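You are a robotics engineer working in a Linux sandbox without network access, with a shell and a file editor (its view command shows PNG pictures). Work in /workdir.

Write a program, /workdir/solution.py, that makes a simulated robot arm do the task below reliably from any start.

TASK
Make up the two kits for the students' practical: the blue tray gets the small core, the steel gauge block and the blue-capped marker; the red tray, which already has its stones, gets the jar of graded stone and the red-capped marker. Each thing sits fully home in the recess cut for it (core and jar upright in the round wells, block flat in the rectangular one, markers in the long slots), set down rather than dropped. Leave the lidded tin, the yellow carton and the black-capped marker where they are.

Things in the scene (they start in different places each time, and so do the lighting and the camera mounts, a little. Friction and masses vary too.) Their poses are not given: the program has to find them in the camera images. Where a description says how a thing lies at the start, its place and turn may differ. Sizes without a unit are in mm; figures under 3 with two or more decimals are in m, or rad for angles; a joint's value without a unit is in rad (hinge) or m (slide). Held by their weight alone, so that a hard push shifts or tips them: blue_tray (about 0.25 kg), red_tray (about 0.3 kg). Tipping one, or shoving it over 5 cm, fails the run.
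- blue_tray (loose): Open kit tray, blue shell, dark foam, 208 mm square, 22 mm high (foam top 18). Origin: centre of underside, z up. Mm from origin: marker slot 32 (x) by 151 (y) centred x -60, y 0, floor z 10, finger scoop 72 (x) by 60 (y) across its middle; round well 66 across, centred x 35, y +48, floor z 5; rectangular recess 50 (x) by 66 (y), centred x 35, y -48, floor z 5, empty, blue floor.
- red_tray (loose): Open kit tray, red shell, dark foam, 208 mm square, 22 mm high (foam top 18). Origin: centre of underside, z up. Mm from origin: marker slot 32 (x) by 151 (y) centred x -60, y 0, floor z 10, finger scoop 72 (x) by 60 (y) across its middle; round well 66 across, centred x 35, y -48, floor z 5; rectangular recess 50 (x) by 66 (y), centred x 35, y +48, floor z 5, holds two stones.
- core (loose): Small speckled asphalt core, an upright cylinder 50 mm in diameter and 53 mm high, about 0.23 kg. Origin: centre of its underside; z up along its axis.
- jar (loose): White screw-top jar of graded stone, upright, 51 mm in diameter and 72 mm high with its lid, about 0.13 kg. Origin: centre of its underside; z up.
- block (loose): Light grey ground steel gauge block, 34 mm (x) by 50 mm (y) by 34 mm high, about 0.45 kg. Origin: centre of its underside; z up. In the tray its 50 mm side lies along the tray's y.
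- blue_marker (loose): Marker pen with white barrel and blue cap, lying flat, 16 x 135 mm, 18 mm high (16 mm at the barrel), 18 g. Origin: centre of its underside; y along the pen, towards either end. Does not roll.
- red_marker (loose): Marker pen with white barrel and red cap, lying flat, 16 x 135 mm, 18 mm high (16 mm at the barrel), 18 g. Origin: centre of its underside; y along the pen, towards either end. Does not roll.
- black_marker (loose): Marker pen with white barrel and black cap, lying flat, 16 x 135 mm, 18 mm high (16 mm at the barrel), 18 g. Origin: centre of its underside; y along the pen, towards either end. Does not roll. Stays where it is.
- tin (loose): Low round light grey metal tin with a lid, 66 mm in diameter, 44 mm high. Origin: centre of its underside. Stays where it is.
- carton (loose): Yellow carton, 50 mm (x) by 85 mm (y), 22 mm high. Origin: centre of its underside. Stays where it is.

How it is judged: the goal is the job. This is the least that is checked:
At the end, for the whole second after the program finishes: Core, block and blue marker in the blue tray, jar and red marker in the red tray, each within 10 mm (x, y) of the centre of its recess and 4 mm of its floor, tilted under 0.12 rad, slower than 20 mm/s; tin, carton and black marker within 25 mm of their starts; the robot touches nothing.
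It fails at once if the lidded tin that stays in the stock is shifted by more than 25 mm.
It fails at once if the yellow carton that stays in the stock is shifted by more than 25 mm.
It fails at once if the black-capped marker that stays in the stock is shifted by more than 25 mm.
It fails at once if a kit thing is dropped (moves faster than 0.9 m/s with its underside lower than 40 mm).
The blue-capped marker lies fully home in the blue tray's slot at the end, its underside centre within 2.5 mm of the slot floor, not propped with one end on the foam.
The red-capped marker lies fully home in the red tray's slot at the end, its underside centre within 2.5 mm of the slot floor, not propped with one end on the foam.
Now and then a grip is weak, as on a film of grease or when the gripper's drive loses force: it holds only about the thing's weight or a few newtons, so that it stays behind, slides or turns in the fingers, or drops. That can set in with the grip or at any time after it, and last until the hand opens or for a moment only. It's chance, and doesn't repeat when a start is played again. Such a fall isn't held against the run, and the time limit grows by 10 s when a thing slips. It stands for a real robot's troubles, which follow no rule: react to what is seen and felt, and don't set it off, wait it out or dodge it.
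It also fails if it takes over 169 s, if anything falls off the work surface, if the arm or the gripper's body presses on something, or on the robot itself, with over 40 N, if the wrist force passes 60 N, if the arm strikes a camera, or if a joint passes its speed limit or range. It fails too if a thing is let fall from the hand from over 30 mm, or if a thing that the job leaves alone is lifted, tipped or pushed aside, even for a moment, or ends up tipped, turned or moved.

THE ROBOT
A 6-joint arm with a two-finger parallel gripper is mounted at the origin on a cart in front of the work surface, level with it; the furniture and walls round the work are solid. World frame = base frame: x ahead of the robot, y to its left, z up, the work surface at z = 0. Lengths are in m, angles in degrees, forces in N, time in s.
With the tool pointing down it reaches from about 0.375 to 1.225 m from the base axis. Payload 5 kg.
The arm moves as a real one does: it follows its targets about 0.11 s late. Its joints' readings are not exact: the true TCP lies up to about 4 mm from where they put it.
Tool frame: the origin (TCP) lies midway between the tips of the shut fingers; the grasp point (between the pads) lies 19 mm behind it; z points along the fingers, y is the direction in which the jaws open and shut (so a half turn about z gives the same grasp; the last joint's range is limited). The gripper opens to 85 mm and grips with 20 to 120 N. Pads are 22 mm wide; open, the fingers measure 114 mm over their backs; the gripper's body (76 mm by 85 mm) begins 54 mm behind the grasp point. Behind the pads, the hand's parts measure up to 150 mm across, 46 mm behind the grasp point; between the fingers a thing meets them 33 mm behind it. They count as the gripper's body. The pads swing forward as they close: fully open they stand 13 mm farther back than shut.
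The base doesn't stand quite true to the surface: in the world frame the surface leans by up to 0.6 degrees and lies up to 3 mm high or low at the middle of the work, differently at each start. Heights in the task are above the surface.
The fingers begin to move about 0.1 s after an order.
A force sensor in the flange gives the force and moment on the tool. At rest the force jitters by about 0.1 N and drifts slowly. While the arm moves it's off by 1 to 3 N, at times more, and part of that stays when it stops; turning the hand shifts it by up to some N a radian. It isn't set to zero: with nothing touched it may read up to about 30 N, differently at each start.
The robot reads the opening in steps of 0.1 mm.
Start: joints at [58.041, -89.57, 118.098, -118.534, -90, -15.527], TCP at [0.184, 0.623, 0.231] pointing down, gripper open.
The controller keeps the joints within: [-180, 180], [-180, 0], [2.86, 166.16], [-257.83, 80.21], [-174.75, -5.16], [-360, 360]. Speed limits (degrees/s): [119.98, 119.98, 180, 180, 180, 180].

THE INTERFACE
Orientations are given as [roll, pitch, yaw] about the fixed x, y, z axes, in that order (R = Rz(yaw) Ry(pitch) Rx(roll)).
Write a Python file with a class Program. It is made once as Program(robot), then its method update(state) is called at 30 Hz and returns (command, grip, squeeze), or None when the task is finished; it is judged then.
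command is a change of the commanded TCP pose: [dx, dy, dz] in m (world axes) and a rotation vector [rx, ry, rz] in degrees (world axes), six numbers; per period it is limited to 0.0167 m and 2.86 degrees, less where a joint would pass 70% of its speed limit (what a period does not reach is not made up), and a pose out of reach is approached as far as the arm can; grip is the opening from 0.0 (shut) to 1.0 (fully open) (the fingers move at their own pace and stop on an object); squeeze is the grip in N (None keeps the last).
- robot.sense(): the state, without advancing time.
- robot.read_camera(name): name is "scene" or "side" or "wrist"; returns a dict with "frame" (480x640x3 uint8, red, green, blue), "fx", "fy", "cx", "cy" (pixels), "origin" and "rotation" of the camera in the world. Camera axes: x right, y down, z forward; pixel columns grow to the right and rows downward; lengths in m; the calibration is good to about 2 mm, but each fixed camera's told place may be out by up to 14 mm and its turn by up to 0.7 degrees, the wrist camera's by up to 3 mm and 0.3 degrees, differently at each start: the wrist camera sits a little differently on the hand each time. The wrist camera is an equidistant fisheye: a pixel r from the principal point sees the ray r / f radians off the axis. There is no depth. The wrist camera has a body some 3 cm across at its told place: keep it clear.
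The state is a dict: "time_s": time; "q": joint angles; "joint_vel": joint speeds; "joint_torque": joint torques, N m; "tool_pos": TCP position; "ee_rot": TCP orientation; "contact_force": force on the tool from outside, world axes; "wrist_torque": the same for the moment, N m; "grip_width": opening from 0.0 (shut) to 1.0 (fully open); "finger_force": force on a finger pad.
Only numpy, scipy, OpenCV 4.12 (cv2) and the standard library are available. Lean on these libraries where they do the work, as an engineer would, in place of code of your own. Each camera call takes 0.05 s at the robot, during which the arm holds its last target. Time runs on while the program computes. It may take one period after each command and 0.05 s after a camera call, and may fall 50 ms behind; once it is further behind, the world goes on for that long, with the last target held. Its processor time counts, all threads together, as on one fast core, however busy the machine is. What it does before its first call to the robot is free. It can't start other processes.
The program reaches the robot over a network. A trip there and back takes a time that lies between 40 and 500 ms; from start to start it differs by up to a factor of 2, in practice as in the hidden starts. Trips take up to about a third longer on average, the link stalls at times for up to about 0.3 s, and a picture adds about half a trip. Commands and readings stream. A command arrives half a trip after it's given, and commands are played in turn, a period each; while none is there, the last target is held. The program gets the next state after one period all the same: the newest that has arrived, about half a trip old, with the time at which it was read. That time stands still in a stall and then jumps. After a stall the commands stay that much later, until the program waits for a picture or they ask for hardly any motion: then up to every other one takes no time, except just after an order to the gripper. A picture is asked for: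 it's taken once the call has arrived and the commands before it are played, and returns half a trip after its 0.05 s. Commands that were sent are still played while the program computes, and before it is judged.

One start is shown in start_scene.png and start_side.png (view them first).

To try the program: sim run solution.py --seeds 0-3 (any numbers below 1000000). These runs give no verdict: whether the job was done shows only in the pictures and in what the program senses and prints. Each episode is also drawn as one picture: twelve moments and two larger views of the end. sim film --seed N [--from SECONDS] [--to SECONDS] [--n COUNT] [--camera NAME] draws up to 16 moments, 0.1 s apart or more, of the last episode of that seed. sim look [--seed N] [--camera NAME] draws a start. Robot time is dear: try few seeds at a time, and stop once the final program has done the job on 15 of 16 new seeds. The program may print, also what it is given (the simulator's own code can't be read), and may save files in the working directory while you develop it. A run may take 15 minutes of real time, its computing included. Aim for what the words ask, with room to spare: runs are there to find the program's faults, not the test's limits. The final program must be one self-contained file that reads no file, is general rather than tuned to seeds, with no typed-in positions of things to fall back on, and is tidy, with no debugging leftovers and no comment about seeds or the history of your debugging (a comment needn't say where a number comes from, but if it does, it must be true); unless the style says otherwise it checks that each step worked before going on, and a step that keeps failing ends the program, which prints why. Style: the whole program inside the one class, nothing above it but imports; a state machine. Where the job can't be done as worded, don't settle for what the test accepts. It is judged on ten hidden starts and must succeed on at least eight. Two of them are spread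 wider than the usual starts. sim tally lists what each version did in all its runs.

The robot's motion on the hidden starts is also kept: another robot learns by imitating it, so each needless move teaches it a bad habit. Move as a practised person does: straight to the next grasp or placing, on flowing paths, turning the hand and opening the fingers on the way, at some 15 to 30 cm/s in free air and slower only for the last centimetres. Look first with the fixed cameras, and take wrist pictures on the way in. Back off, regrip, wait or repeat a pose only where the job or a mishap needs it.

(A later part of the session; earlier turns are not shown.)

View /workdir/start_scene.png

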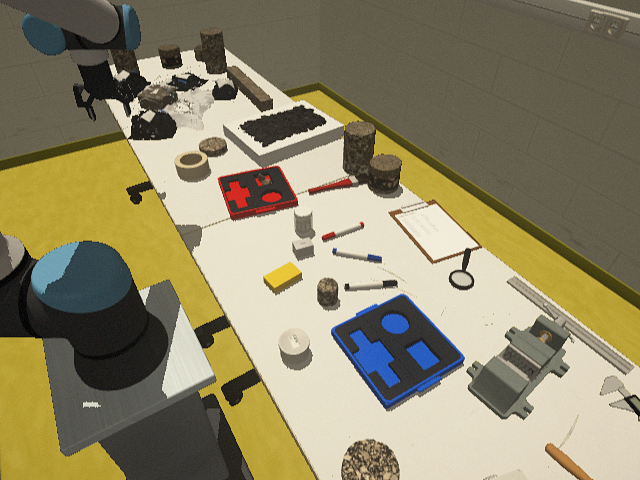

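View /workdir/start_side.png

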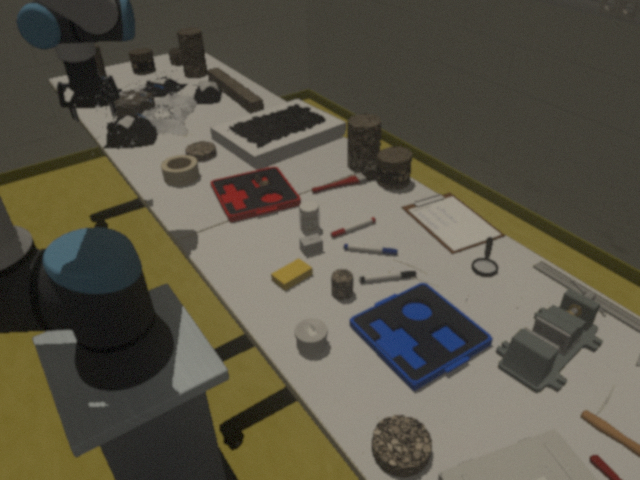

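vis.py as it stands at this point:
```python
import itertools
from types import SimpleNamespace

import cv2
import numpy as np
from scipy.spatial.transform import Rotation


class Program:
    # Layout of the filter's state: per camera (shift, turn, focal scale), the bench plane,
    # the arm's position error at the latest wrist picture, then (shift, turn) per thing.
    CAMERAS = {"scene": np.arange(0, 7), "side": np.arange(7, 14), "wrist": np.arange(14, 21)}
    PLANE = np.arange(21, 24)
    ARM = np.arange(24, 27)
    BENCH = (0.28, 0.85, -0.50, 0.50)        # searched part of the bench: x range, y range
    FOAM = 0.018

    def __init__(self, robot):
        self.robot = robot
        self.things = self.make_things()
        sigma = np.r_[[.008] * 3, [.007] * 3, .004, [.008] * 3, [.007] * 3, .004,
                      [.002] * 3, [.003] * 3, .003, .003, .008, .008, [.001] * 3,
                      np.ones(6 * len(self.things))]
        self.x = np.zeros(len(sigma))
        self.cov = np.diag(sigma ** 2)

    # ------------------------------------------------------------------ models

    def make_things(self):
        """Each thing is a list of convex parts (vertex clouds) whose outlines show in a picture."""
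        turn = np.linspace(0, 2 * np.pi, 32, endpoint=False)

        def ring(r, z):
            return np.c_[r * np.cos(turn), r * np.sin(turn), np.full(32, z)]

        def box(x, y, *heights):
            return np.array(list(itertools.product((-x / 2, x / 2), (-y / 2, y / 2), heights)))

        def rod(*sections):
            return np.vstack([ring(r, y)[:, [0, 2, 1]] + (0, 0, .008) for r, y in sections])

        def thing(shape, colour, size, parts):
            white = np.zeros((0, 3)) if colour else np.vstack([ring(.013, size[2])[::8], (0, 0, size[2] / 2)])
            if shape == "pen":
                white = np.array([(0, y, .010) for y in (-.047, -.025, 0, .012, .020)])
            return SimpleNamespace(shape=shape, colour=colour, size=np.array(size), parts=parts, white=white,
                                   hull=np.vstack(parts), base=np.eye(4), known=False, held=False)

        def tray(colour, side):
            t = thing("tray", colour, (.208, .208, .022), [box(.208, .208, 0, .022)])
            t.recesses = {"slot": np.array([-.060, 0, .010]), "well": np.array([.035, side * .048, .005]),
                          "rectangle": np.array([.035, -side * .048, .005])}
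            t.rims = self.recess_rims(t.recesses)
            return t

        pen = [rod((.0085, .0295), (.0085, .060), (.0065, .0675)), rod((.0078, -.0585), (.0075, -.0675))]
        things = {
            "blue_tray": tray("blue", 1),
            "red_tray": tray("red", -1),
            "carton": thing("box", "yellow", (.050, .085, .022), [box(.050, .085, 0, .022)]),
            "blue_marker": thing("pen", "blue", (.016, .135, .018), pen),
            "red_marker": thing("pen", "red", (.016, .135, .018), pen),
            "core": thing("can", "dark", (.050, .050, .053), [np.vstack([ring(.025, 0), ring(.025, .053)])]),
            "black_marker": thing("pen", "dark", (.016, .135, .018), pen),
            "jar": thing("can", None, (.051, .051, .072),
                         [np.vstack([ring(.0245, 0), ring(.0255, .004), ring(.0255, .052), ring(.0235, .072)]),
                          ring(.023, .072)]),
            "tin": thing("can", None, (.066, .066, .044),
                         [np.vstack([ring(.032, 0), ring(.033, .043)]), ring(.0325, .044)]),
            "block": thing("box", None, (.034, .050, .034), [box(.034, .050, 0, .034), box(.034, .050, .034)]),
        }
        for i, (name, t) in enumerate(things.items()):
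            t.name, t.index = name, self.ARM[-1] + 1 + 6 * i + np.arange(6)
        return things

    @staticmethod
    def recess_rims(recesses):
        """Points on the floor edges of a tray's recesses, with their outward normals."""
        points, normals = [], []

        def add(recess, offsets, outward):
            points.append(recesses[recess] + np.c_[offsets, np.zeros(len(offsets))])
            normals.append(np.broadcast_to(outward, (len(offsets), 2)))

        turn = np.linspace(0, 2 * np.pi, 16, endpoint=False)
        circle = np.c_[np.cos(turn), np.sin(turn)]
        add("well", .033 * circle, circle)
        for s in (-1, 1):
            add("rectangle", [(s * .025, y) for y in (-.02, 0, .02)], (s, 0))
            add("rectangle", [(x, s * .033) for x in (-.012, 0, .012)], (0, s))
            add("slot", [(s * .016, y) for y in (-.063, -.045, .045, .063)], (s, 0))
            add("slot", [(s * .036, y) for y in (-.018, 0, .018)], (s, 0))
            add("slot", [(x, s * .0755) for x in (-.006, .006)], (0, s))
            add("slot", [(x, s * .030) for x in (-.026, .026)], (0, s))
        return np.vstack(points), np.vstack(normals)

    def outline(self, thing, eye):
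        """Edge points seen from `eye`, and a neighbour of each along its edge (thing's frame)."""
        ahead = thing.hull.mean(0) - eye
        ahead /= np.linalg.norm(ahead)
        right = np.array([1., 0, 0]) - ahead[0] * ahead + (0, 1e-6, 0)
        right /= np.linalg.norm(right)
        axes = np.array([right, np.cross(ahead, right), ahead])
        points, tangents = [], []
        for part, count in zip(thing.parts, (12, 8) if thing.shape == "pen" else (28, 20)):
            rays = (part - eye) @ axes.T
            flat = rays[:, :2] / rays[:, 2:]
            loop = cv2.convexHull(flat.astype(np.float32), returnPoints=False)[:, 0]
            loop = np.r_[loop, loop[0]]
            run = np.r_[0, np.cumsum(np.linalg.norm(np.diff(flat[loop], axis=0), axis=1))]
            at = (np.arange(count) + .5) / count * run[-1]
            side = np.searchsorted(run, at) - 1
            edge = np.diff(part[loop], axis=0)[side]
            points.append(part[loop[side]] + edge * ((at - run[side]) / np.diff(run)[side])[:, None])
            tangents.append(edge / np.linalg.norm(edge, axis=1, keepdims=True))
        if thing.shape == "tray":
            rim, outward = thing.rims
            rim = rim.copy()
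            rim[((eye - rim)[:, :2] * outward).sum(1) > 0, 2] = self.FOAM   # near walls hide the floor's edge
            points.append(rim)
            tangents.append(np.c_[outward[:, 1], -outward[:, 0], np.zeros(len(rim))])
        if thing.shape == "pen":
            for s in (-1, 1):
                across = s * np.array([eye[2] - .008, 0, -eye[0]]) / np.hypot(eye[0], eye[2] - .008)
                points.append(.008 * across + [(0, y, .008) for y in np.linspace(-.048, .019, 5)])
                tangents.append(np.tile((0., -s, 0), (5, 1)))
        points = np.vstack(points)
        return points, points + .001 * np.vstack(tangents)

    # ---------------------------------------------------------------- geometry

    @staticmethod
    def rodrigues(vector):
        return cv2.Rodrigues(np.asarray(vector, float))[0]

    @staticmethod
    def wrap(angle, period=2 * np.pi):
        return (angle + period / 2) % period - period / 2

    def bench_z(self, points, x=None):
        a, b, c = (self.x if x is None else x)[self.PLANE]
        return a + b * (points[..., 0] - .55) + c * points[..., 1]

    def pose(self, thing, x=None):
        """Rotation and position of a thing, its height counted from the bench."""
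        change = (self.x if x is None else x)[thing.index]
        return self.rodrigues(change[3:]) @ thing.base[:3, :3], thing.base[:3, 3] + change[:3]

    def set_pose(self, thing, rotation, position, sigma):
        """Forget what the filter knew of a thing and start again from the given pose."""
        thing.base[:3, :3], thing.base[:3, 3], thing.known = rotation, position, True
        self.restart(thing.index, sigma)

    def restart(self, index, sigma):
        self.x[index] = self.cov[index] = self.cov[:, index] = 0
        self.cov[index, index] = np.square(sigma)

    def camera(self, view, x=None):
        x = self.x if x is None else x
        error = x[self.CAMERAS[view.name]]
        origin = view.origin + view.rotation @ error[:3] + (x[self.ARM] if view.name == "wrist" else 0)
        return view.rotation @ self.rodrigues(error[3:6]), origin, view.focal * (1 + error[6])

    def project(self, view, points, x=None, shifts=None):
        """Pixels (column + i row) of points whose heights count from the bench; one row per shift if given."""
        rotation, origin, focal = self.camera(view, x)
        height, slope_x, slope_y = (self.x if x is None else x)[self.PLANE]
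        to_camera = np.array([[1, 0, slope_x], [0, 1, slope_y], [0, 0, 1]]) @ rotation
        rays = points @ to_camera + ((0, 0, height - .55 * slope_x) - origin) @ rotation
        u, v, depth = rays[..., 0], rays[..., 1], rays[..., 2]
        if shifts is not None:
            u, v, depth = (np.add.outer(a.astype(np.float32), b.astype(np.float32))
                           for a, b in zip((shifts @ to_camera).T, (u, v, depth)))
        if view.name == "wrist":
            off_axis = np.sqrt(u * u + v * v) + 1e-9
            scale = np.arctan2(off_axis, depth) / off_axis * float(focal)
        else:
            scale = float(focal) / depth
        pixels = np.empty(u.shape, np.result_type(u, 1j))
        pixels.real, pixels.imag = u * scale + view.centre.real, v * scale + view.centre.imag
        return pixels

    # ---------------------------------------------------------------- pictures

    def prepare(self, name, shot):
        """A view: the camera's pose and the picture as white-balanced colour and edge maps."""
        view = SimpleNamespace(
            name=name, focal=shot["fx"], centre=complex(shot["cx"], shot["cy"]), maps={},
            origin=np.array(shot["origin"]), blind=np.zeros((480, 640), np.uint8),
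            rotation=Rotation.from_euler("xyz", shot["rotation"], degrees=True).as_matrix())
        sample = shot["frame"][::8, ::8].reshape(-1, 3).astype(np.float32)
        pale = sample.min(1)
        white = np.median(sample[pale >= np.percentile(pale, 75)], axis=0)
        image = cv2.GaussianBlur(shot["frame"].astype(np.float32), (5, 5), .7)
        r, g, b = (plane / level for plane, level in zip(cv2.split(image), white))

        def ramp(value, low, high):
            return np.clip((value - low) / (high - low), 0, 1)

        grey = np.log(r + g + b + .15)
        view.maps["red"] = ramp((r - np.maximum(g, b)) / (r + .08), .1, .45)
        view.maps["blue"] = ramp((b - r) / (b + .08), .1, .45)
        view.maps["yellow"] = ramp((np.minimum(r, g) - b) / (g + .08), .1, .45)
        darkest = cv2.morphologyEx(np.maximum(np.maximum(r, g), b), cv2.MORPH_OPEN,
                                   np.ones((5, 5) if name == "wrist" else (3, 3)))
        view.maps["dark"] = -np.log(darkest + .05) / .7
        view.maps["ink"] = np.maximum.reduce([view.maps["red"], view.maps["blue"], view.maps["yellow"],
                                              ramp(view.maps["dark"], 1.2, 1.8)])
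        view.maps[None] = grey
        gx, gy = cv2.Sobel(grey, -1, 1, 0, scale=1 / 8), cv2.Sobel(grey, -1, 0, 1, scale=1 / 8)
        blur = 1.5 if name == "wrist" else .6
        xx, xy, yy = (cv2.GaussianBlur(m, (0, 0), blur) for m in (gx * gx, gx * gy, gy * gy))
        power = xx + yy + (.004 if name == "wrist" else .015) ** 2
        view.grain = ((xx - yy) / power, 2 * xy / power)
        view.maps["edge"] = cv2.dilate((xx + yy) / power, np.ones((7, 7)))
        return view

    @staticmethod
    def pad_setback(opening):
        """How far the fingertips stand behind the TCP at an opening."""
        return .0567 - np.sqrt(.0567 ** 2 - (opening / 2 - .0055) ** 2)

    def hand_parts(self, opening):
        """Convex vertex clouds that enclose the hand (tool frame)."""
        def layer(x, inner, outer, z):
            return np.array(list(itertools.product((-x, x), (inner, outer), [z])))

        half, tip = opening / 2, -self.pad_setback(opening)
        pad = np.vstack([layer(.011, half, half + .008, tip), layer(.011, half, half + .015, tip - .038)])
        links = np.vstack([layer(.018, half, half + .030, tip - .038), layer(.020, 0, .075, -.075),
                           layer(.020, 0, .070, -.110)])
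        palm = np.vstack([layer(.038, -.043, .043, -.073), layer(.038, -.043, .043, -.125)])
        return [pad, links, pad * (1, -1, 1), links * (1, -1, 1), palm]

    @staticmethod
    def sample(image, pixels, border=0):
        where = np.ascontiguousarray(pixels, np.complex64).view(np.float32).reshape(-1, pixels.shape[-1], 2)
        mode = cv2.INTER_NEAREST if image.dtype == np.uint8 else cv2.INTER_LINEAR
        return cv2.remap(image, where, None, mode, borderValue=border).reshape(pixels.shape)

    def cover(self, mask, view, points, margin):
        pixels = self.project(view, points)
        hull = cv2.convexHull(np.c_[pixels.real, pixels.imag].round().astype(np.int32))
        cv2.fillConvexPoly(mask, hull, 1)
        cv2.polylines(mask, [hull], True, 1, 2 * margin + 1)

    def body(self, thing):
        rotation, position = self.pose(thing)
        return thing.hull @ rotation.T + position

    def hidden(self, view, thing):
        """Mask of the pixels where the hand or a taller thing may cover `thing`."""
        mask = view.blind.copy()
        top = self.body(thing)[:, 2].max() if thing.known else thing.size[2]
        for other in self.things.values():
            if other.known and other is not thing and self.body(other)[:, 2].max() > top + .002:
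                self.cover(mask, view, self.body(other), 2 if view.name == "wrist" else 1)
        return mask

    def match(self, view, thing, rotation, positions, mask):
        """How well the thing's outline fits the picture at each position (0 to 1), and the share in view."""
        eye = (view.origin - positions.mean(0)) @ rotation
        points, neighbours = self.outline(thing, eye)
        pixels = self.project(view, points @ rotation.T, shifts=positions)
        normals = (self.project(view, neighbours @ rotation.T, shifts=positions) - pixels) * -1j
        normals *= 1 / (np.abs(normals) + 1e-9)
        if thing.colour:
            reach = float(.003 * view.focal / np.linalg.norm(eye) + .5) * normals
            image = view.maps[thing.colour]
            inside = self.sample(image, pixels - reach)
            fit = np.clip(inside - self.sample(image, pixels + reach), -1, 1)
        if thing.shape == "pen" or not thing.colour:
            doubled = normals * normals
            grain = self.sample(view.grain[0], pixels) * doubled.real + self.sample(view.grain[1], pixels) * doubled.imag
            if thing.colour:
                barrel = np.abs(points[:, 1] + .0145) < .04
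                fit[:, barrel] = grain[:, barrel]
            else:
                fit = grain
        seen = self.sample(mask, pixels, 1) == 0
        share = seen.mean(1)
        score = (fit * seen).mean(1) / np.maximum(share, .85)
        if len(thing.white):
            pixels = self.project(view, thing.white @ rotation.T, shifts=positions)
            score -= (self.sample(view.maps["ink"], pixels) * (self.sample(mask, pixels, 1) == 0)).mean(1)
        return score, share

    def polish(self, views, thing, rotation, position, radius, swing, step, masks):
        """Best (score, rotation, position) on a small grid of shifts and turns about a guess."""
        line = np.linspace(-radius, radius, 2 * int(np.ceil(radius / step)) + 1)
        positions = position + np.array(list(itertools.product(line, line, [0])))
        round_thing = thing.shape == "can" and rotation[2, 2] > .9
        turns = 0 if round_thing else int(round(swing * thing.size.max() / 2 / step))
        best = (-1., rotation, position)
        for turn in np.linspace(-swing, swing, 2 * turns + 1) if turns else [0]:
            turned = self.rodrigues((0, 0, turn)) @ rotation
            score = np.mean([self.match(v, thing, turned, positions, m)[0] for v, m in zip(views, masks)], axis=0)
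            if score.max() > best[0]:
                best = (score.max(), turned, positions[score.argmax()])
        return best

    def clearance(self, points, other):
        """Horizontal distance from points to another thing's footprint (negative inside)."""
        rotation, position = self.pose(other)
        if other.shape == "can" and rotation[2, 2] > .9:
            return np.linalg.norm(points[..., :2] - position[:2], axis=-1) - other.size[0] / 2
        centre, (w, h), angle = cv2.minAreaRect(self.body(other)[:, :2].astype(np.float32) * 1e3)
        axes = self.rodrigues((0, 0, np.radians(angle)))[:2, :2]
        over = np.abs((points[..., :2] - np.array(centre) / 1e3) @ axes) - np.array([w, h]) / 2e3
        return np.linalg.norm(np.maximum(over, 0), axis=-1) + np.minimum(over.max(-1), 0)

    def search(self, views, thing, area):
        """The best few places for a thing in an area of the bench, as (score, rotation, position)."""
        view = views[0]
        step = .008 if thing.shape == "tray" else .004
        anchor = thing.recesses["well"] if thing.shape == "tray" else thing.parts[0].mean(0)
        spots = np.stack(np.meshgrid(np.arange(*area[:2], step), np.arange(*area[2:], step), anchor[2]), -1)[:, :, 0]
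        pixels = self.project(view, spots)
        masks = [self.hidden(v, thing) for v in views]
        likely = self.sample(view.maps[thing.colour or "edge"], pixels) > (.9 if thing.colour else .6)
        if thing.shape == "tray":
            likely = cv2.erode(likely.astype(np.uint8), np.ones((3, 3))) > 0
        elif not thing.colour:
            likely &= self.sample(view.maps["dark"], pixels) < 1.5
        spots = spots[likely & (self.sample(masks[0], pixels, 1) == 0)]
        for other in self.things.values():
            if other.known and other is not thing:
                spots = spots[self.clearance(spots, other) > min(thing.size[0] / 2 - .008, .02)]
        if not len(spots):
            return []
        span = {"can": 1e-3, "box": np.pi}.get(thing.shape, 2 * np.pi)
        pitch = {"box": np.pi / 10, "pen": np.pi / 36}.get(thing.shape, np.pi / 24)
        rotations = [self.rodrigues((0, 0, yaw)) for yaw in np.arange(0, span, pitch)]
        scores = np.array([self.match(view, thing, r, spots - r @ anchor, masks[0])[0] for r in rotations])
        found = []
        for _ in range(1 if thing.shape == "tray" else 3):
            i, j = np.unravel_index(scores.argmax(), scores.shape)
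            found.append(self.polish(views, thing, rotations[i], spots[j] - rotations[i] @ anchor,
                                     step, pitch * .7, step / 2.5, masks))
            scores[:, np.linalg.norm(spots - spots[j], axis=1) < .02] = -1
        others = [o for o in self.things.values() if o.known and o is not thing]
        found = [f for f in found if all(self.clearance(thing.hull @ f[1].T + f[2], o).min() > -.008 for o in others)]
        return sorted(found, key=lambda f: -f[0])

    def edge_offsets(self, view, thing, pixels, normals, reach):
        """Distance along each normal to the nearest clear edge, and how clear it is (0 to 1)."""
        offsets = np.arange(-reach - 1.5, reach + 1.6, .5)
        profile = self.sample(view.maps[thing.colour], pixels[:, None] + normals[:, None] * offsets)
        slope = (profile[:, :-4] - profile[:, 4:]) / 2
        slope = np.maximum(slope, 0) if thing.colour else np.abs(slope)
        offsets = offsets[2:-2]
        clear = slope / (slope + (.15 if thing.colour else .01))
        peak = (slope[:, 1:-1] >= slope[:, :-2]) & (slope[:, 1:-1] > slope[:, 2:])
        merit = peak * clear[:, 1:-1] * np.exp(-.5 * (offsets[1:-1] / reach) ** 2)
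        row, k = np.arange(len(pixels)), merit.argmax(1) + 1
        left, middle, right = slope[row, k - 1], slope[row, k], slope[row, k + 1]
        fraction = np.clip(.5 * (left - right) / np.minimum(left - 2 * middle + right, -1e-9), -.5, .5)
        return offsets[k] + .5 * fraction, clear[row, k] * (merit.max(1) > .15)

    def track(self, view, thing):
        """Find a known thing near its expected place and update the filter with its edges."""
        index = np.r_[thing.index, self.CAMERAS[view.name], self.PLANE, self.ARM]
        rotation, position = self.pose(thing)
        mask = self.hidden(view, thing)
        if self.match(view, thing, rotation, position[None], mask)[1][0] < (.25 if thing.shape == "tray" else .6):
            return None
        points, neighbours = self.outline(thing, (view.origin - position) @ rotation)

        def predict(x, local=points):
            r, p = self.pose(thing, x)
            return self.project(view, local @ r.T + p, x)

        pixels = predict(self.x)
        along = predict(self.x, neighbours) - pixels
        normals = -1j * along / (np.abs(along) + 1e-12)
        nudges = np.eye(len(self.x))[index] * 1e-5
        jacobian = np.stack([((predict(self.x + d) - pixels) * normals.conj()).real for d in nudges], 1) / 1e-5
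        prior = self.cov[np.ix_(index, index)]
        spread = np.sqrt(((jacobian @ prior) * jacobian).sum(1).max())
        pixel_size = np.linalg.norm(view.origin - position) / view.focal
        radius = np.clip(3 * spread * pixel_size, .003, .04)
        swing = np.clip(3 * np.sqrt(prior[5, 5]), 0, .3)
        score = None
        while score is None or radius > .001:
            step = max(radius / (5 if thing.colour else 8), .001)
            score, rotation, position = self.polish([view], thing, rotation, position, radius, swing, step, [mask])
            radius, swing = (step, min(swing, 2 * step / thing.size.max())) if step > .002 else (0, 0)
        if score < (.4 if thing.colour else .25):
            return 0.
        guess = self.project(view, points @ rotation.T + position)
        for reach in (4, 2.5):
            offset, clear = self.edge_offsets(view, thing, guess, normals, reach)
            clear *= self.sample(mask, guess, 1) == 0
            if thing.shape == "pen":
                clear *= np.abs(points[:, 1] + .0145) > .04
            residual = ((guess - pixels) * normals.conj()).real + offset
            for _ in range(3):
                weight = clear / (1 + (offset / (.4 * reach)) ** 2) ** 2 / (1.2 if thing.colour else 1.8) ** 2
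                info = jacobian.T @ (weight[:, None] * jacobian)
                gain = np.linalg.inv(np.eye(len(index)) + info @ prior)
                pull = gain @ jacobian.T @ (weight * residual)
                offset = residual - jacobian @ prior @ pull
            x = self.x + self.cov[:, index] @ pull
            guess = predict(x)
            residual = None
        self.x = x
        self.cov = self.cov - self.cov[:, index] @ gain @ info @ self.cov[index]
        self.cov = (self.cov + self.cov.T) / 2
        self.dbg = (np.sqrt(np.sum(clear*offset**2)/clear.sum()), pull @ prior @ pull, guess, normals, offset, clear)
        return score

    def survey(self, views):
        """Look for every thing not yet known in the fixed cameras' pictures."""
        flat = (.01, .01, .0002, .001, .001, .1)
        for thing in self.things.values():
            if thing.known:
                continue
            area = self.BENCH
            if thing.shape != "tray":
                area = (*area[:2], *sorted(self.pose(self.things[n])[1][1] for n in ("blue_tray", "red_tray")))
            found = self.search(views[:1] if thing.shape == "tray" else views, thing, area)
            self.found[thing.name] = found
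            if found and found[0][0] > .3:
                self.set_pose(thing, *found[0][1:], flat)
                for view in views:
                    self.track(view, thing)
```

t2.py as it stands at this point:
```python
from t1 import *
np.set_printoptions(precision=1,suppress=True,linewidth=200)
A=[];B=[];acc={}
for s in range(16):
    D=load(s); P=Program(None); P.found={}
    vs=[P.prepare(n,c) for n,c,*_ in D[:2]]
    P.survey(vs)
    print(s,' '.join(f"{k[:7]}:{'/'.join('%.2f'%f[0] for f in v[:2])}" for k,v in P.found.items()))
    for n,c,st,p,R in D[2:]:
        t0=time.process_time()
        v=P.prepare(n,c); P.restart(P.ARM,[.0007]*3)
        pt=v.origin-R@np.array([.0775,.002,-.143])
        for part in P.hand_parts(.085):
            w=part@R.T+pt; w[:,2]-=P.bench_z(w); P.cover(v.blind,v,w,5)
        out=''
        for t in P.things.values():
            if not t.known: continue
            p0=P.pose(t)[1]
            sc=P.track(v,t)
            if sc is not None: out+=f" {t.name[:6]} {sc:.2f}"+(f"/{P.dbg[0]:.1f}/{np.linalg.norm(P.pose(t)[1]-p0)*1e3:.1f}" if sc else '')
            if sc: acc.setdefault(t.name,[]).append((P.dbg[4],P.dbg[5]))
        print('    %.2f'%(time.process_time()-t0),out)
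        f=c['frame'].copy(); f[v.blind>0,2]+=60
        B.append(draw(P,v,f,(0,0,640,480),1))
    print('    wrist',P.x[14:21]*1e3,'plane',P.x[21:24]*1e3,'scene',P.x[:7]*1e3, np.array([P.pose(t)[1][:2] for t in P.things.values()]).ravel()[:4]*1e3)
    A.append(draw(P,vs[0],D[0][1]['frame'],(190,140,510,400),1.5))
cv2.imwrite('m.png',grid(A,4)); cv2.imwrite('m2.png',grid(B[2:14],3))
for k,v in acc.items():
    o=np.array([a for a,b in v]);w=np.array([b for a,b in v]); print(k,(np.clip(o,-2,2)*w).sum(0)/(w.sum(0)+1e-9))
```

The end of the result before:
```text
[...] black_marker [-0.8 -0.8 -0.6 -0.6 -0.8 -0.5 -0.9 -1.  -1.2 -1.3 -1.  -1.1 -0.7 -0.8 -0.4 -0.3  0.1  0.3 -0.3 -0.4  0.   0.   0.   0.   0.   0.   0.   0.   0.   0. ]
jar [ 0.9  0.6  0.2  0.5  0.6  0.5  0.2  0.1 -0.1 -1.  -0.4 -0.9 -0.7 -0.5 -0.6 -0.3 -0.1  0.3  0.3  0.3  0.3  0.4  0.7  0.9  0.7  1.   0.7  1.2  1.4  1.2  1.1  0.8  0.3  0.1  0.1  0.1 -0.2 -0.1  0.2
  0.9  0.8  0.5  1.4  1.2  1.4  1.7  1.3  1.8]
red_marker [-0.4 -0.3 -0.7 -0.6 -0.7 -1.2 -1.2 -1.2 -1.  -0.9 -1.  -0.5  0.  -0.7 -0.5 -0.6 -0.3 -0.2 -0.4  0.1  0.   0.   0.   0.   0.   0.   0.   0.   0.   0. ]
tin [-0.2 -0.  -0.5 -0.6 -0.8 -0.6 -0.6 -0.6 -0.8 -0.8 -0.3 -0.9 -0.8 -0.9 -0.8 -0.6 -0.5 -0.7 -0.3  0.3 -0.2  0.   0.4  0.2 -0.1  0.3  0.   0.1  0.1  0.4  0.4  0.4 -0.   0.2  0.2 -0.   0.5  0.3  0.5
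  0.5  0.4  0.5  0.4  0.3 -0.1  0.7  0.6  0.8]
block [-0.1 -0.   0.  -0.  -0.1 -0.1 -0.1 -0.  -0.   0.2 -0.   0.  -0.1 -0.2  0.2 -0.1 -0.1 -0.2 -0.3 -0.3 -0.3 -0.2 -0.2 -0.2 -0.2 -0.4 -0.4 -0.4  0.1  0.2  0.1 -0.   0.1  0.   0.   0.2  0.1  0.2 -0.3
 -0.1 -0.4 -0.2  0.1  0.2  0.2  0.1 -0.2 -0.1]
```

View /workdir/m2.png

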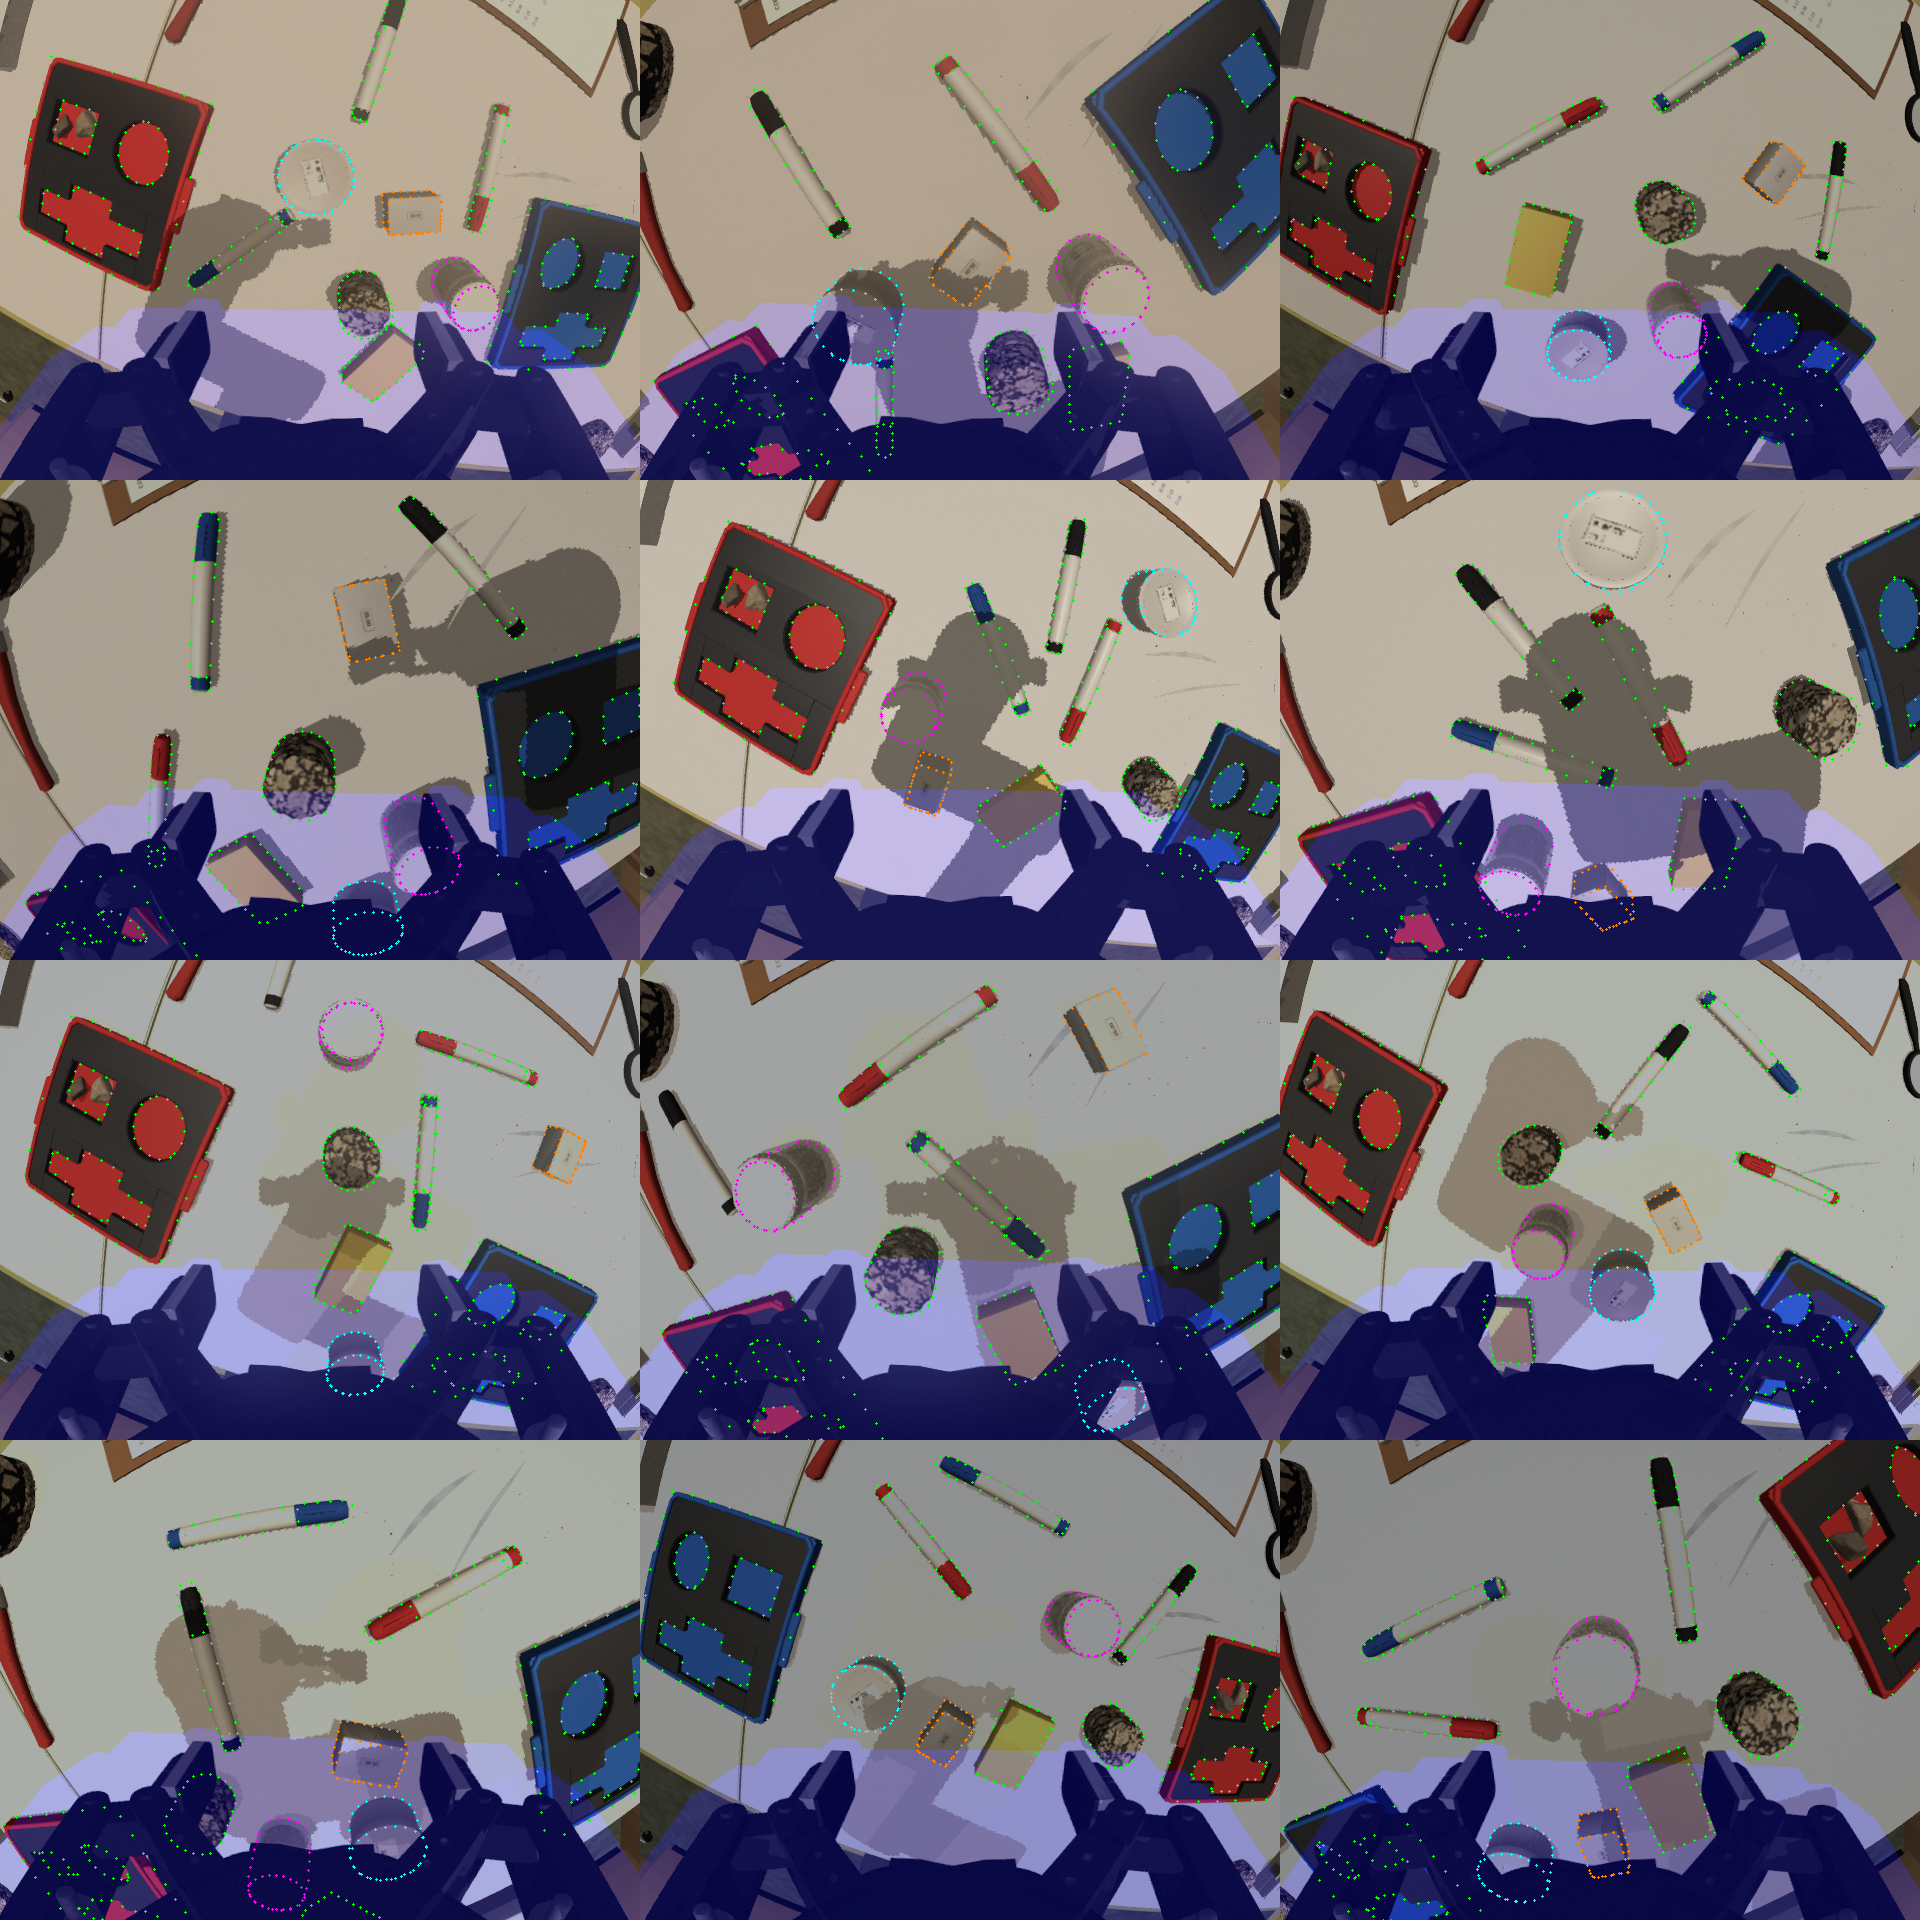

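```bash
cd /workdir; python3 - <<'E'
s=open('vis.py').read()
s=s.replace("layer(.038, -.043, .043, -.073), layer(.038, -.043, .043, -.125)","layer(.014, -.043, .043, -.073), layer(.038, -.043, .043, -.102), layer(.038, -.043, .043, -.125)")
s=s.replace("layer(.020, 0, .075, -.075)","layer(.018, half / 2, .070, -.075)")
s=s.replace("""        view.maps[None] = grey
""","""        view.contrast = {"red": 3 * (r - g), "blue": 3 * (b - r), "yellow": 2 * (g - b), "dark": -grey, None: grey}
""")
s=s.replace("self.sample(view.maps[thing.colour], pixels[:, None]","self.sample(view.contrast[thing.colour], pixels[:, None]").replace("(.15 if thing.colour else .01)","(.1 if thing.colour else .01)")
open('vis.py','w').write(s)
t=open('t2.py').read()
t=t.replace("        f=c['frame'].copy()","""        for t in P.things.values():
            if t.shape=='pen' and n=='wrist' and c is D[3][1] and s<12:
                r,p=P.pose(t); Y,X=np.meshgrid(np.arange(-.08,.08,.00025),np.arange(-.016,.016,.00025))
                px=P.project(v,np.stack([X,Y,X*0+.008],-1)@r.T+p)
                im=cv2.remap(c['frame'][...,::-1].copy(),px.real.astype('f'),px.imag.astype('f'),cv2.INTER_CUBIC)
                for y in (-.0675,-.0585,.0295,.0675): cv2.line(im,(int((y+.08)*4000),0),(int((y+.08)*4000),128),(0,255,0))
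                for y in (-.008,.008): cv2.line(im,(0,int((y+.016)*4000)),(640,int((y+.016)*4000)),(0,255,0))
                C.append(im)
        f=c['frame'].copy()""").replace("A=[];","C=[];A=[];")+"cv2.imwrite('m3.png',grid(C,3))\n"
open('t2.py','w').write(t)
E
export OMP_NUM_THREADS=1 OPENBLAS_NUM_THREADS=1; python3 t2.py | grep -vE "^    0|^[0-9]"
```

View /workdir/m3.png

```text
    wrist [-1.4 -0.8  0.5  1.1 -3.   3.6  3. ] plane [ 0.8 -2.   7.5] scene [  6.    0.2   4.9  -4.8  -2.3 -10.6   1.3] [ 496.7  326.7  518.7 -230.8]
    wrist [ 0.5 -1.1  0.4  1.9 -1.1  1.1  1.6] plane [-1.1 -7.9  0.7] scene [-0.6 -4.2 -6.9 -5.2  0.5 -4.  -1.9] [ 549.5 -251.4  492.3  328.1]
    wrist [-3.  -0.8 -0.7  3.3 -4.   0.5  0.1] plane [-2.7  0.1  6.9] scene [10.9 -3.8 -7.1 -7.6  1.8 -3.1 -2.6] [ 419.9 -197.1  433.3  391.1]
    wrist [-0.5  0.3  0.6 -1.3 -0.8  1.7  2.1] plane [-0.9  7.5  1.1] scene [ 5.7 -2.5 -7.3  1.2  0.2  0.6 -2.1] [ 504.2 -324.1  502.5  293.9]
    wrist [-1.1  1.4  0.5 -0.5 -2.3  1.   1.8] plane [-0.5 -4.3 -0.1] scene [ 7.6  3.5 -2.5  1.7  4.7 -4.5 -0.9] [ 407.9 -208.   483.8  311. ]
    wrist [-1.7  1.8 -0.2 -0.5 -0.7 -0.4  1.3] plane [-2.8 -0.7  6.6] scene [ 1.1  0.4 -5.9  1.9  2.9  3.  -1.5] [ 398.8 -241.4  474.9  387.6]
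    wrist [-3.2 -0.2  1.   2.1 -1.8  1.9  2.8] plane [ 1.7 -4.4 -0.3] scene [ 2.4  4.5 -3.6 -4.5  2.4 -0.  -1.1] [ 488.7  367.5  568.3 -287.5]
    wrist [-0.7  0.8  1.1  0.5 -2.8  2.8  3.3] plane [0.5 1.9 7.2] scene [  9.8  -5.5  -3.3  -3.4  -1.4 -11.6  -0.8] [ 505.9 -299.1  526.7  331.7]
    wrist [ 0.2 -1.6 -0.2  1.  -0.7  0.5  2.5] plane [-0.7 -3.7 -3.7] scene [-2.4  0.8 -7.9  0.4 -5.6  2.6 -1.7] [ 523.4 -255.2  470.1  308.3]
    wrist [-3.3  1.5  0.2  0.1 -3.5  1.   0.7] plane [-1.4 -1.8  0.4] scene [10.2  1.4 -0.7 -5.4  1.4 -3.9 -0.8] [ 539.4  320.   399.4 -274.5]
    wrist [-1.5 -1.1 -0.3  2.9 -0.3  3.   0.5] plane [-0.3 -4.   5.4] scene [ 6.2  3.8 -2.9 -7.8 -4.2 -6.9 -1.4] [ 440.8 -296.6  510.4  364. ]
    wrist [-0.8  0.2 -0.8 -0.2 -3.8 -1.1  1.6] plane [-2.5  6.4 -7.6] scene [ 7.6 -7.4 -2.1  2.1  3.6 -3.  -0.4] [ 399.1  346.4  497.5 -296.9]
    wrist [-0.9  1.2  1.5  0.5  0.2  0.6  3.5] plane [ 1.2  5.2 -4.1] scene [ 3.9 -1.8 -6.6  2.5 -4.3 -0.6 -2.4] [ 449.7  388.   466.9 -292.7]
    wrist [-2.5  1.   0.7  0.3 -2.9  2.6  3. ] plane [-0.5 -2.   2.2] scene [ 7.6 -0.9 -4.1 -2.  -2.4 -3.1 -1.5] [ 482.7 -334.4  516.2  349.4]
    wrist [-2.6  0.4  0.5  0.2 -1.8 -0.6  0.8] plane [-0.3  1.1 -2.7] scene [ 9.7  1.3 -3.4 -7.6  3.  -3.2 -1.7] [ 501.6 -332.1  444.5  319.1]
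    wrist [ 0.4  0.2  0.2  1.  -1.3  2.5  2.4] plane [-1.9  0.5  8.3] scene [ 2.7 -8.7 -0.9 -4.9 -1.9 -7.8 -0.7] [ 518.8  305.8  506.8 -311.4]
blue_tray [-0.4 -0.2  0.   0.5  0.4  0.  -0.2 -0.2 -0.2  0.1  0.1  0.  -0.2 -0.4 -0.7 -0.4  0.3  0.7  0.  -0.5 -0.5 -0.6 -0.5 -0.1  0.1 -0.1 -0.1 -0.6 -0.1  0.3  0.4  0.3  0.4  0.1 -0.1 -0.4 -0.1 -0.3  0.
  0.1  0.3  0.2  0.2  0.  -0.1 -0.   0.2  0.4  0.4  0.4  0.7  0.7  0.7  0.7  0.7  0.7  0.8  0.5  0.5  0.7  0.5  0.6  0.6  0.7  0.3  0.3  0.3  0.3  0.1  0.1  0.1  0.2  0.1  0.1  0.2  0.1  0.1  0.1]
red_tray [-0.6 -0.1 -0.1  0.1  0.1 -0.1 -0.2 -0.4 -0.3 -0.1 -0.1 -0.4 -0.2 -0.3 -0.9 -0.3  0.2  0.1 -0.1 -0.3 -0.3 -0.5 -0.   0.3  0.7  0.   0.  -0.9  0.  -0.   0.2  0.2  0.2  0.1  0.  -0.4 -0.1  0.1  0.1
  0.4  0.5  0.4  0.6  0.2  0.2  0.3  0.2  0.5  0.8  0.5  0.7  0.6  0.6  0.7  0.6  0.7  0.7  0.5  0.5  0.7  0.5  0.6  0.5  0.5  1.1  0.8  0.6  0.2  0.2  0.3  0.2  0.2  0.2  0.1  0.4  0.4  0.3  0.3]
carton [-0.4 -0.4 -0.3 -0.3 -0.3 -0.3 -0.3 -0.2 -0.1 -0.3 -0.1 -0.4 -0.2 -0.1 -0.3 -0.3 -0.2 -0.3 -0.2 -0.2 -0.2 -0.2 -0.1 -0.2 -0.1 -0.2 -0.1 -0.5]
blue_marker [-0.6 -0.5 -0.8 -0.9 -0.9 -0.7 -1.  -1.  -1.1 -1.4 -1.3 -1.2 -0.1 -0.6 -0.7 -0.7 -0.4 -0.  -0.4 -0.1  0.   0.   0.   0.   0.   0.   0.   0.   0.   0. ]
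core [-0.6 -0.7 -0.5 -0.4 -0.3 -0.5 -0.3 -0.5 -0.4 -0.8 -0.8 -1.  -1.3 -1.1 -1.3 -1.2 -0.8 -1.1 -1.  -0.8 -1.  -0.9 -0.7 -0.8 -0.9 -0.9 -0.7 -0.8]
black_marker [-0.8 -0.9 -0.7 -0.7 -1.  -0.7 -1.3 -1.4 -1.  -1.2 -1.1 -1.  -0.6 -0.6 -0.3 -0.3 -0.1 -0.1 -0.4 -0.6  0.   0.   0.   0.   0.   0.   0.   0.   0.   0. ]
jar [ 0.8  0.5  0.5  0.7  0.8  0.5  0.3  0.1 -0.3 -0.2 -0.1 -0.2 -0.3 -0.2 -0.1  0.1  0.2  0.5  0.3  0.2  0.1  0.1  0.6  0.5  0.5  0.7  0.5  0.7  1.2  0.9  1.1  1.   0.7  0.7  0.6  0.3  0.3  0.4  0.4
  0.9  0.9  0.8  1.2  1.2  1.2  1.6  1.2  1.7]
block [-0.1 -0.2 -0.  -0.  -0.2 -0.2 -0.1 -0.1 -0.   0.1  0.   0.  -0.   0.2  0.1  0.1  0.  -0.1 -0.  -0.2 -0.2 -0.3 -0.2 -0.1 -0.2 -0.3 -0.3 -0.3  0.   0.2  0.2  0.1  0.2  0.1  0.1  0.3  0.2  0.3  0.1
  0.  -0.1 -0.  -0.   0.1  0.  -0.1 -0.2 -0.1]
red_marker [-0.9 -1.  -0.7 -0.3 -0.3 -0.4 -0.9 -0.9 -1.1 -1.2 -1.5 -1.4 -0.4 -0.7 -0.3 -0.4 -0.2  0.  -0.5 -0.2  0.   0.   0.   0.   0.   0.   0.   0.   0.   0. ]
tin [-0.7 -0.6 -0.6 -0.7 -0.6 -0.2 -0.4 -0.3 -0.3 -0.4 -0.  -0.5 -0.3 -0.3 -0.3 -0.2  0.1 -0.   0.1  0.2 -0.2 -0.3 -0.3 -0.2 -0.4 -0.6 -0.8 -0.7  0.6  0.4  0.6  0.3  0.4  0.5  0.3 -0.1  0.1  0.   0.6
  0.7  0.5  0.5  0.3  0.6 -0.1  0.6  0.6  0.7]
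```

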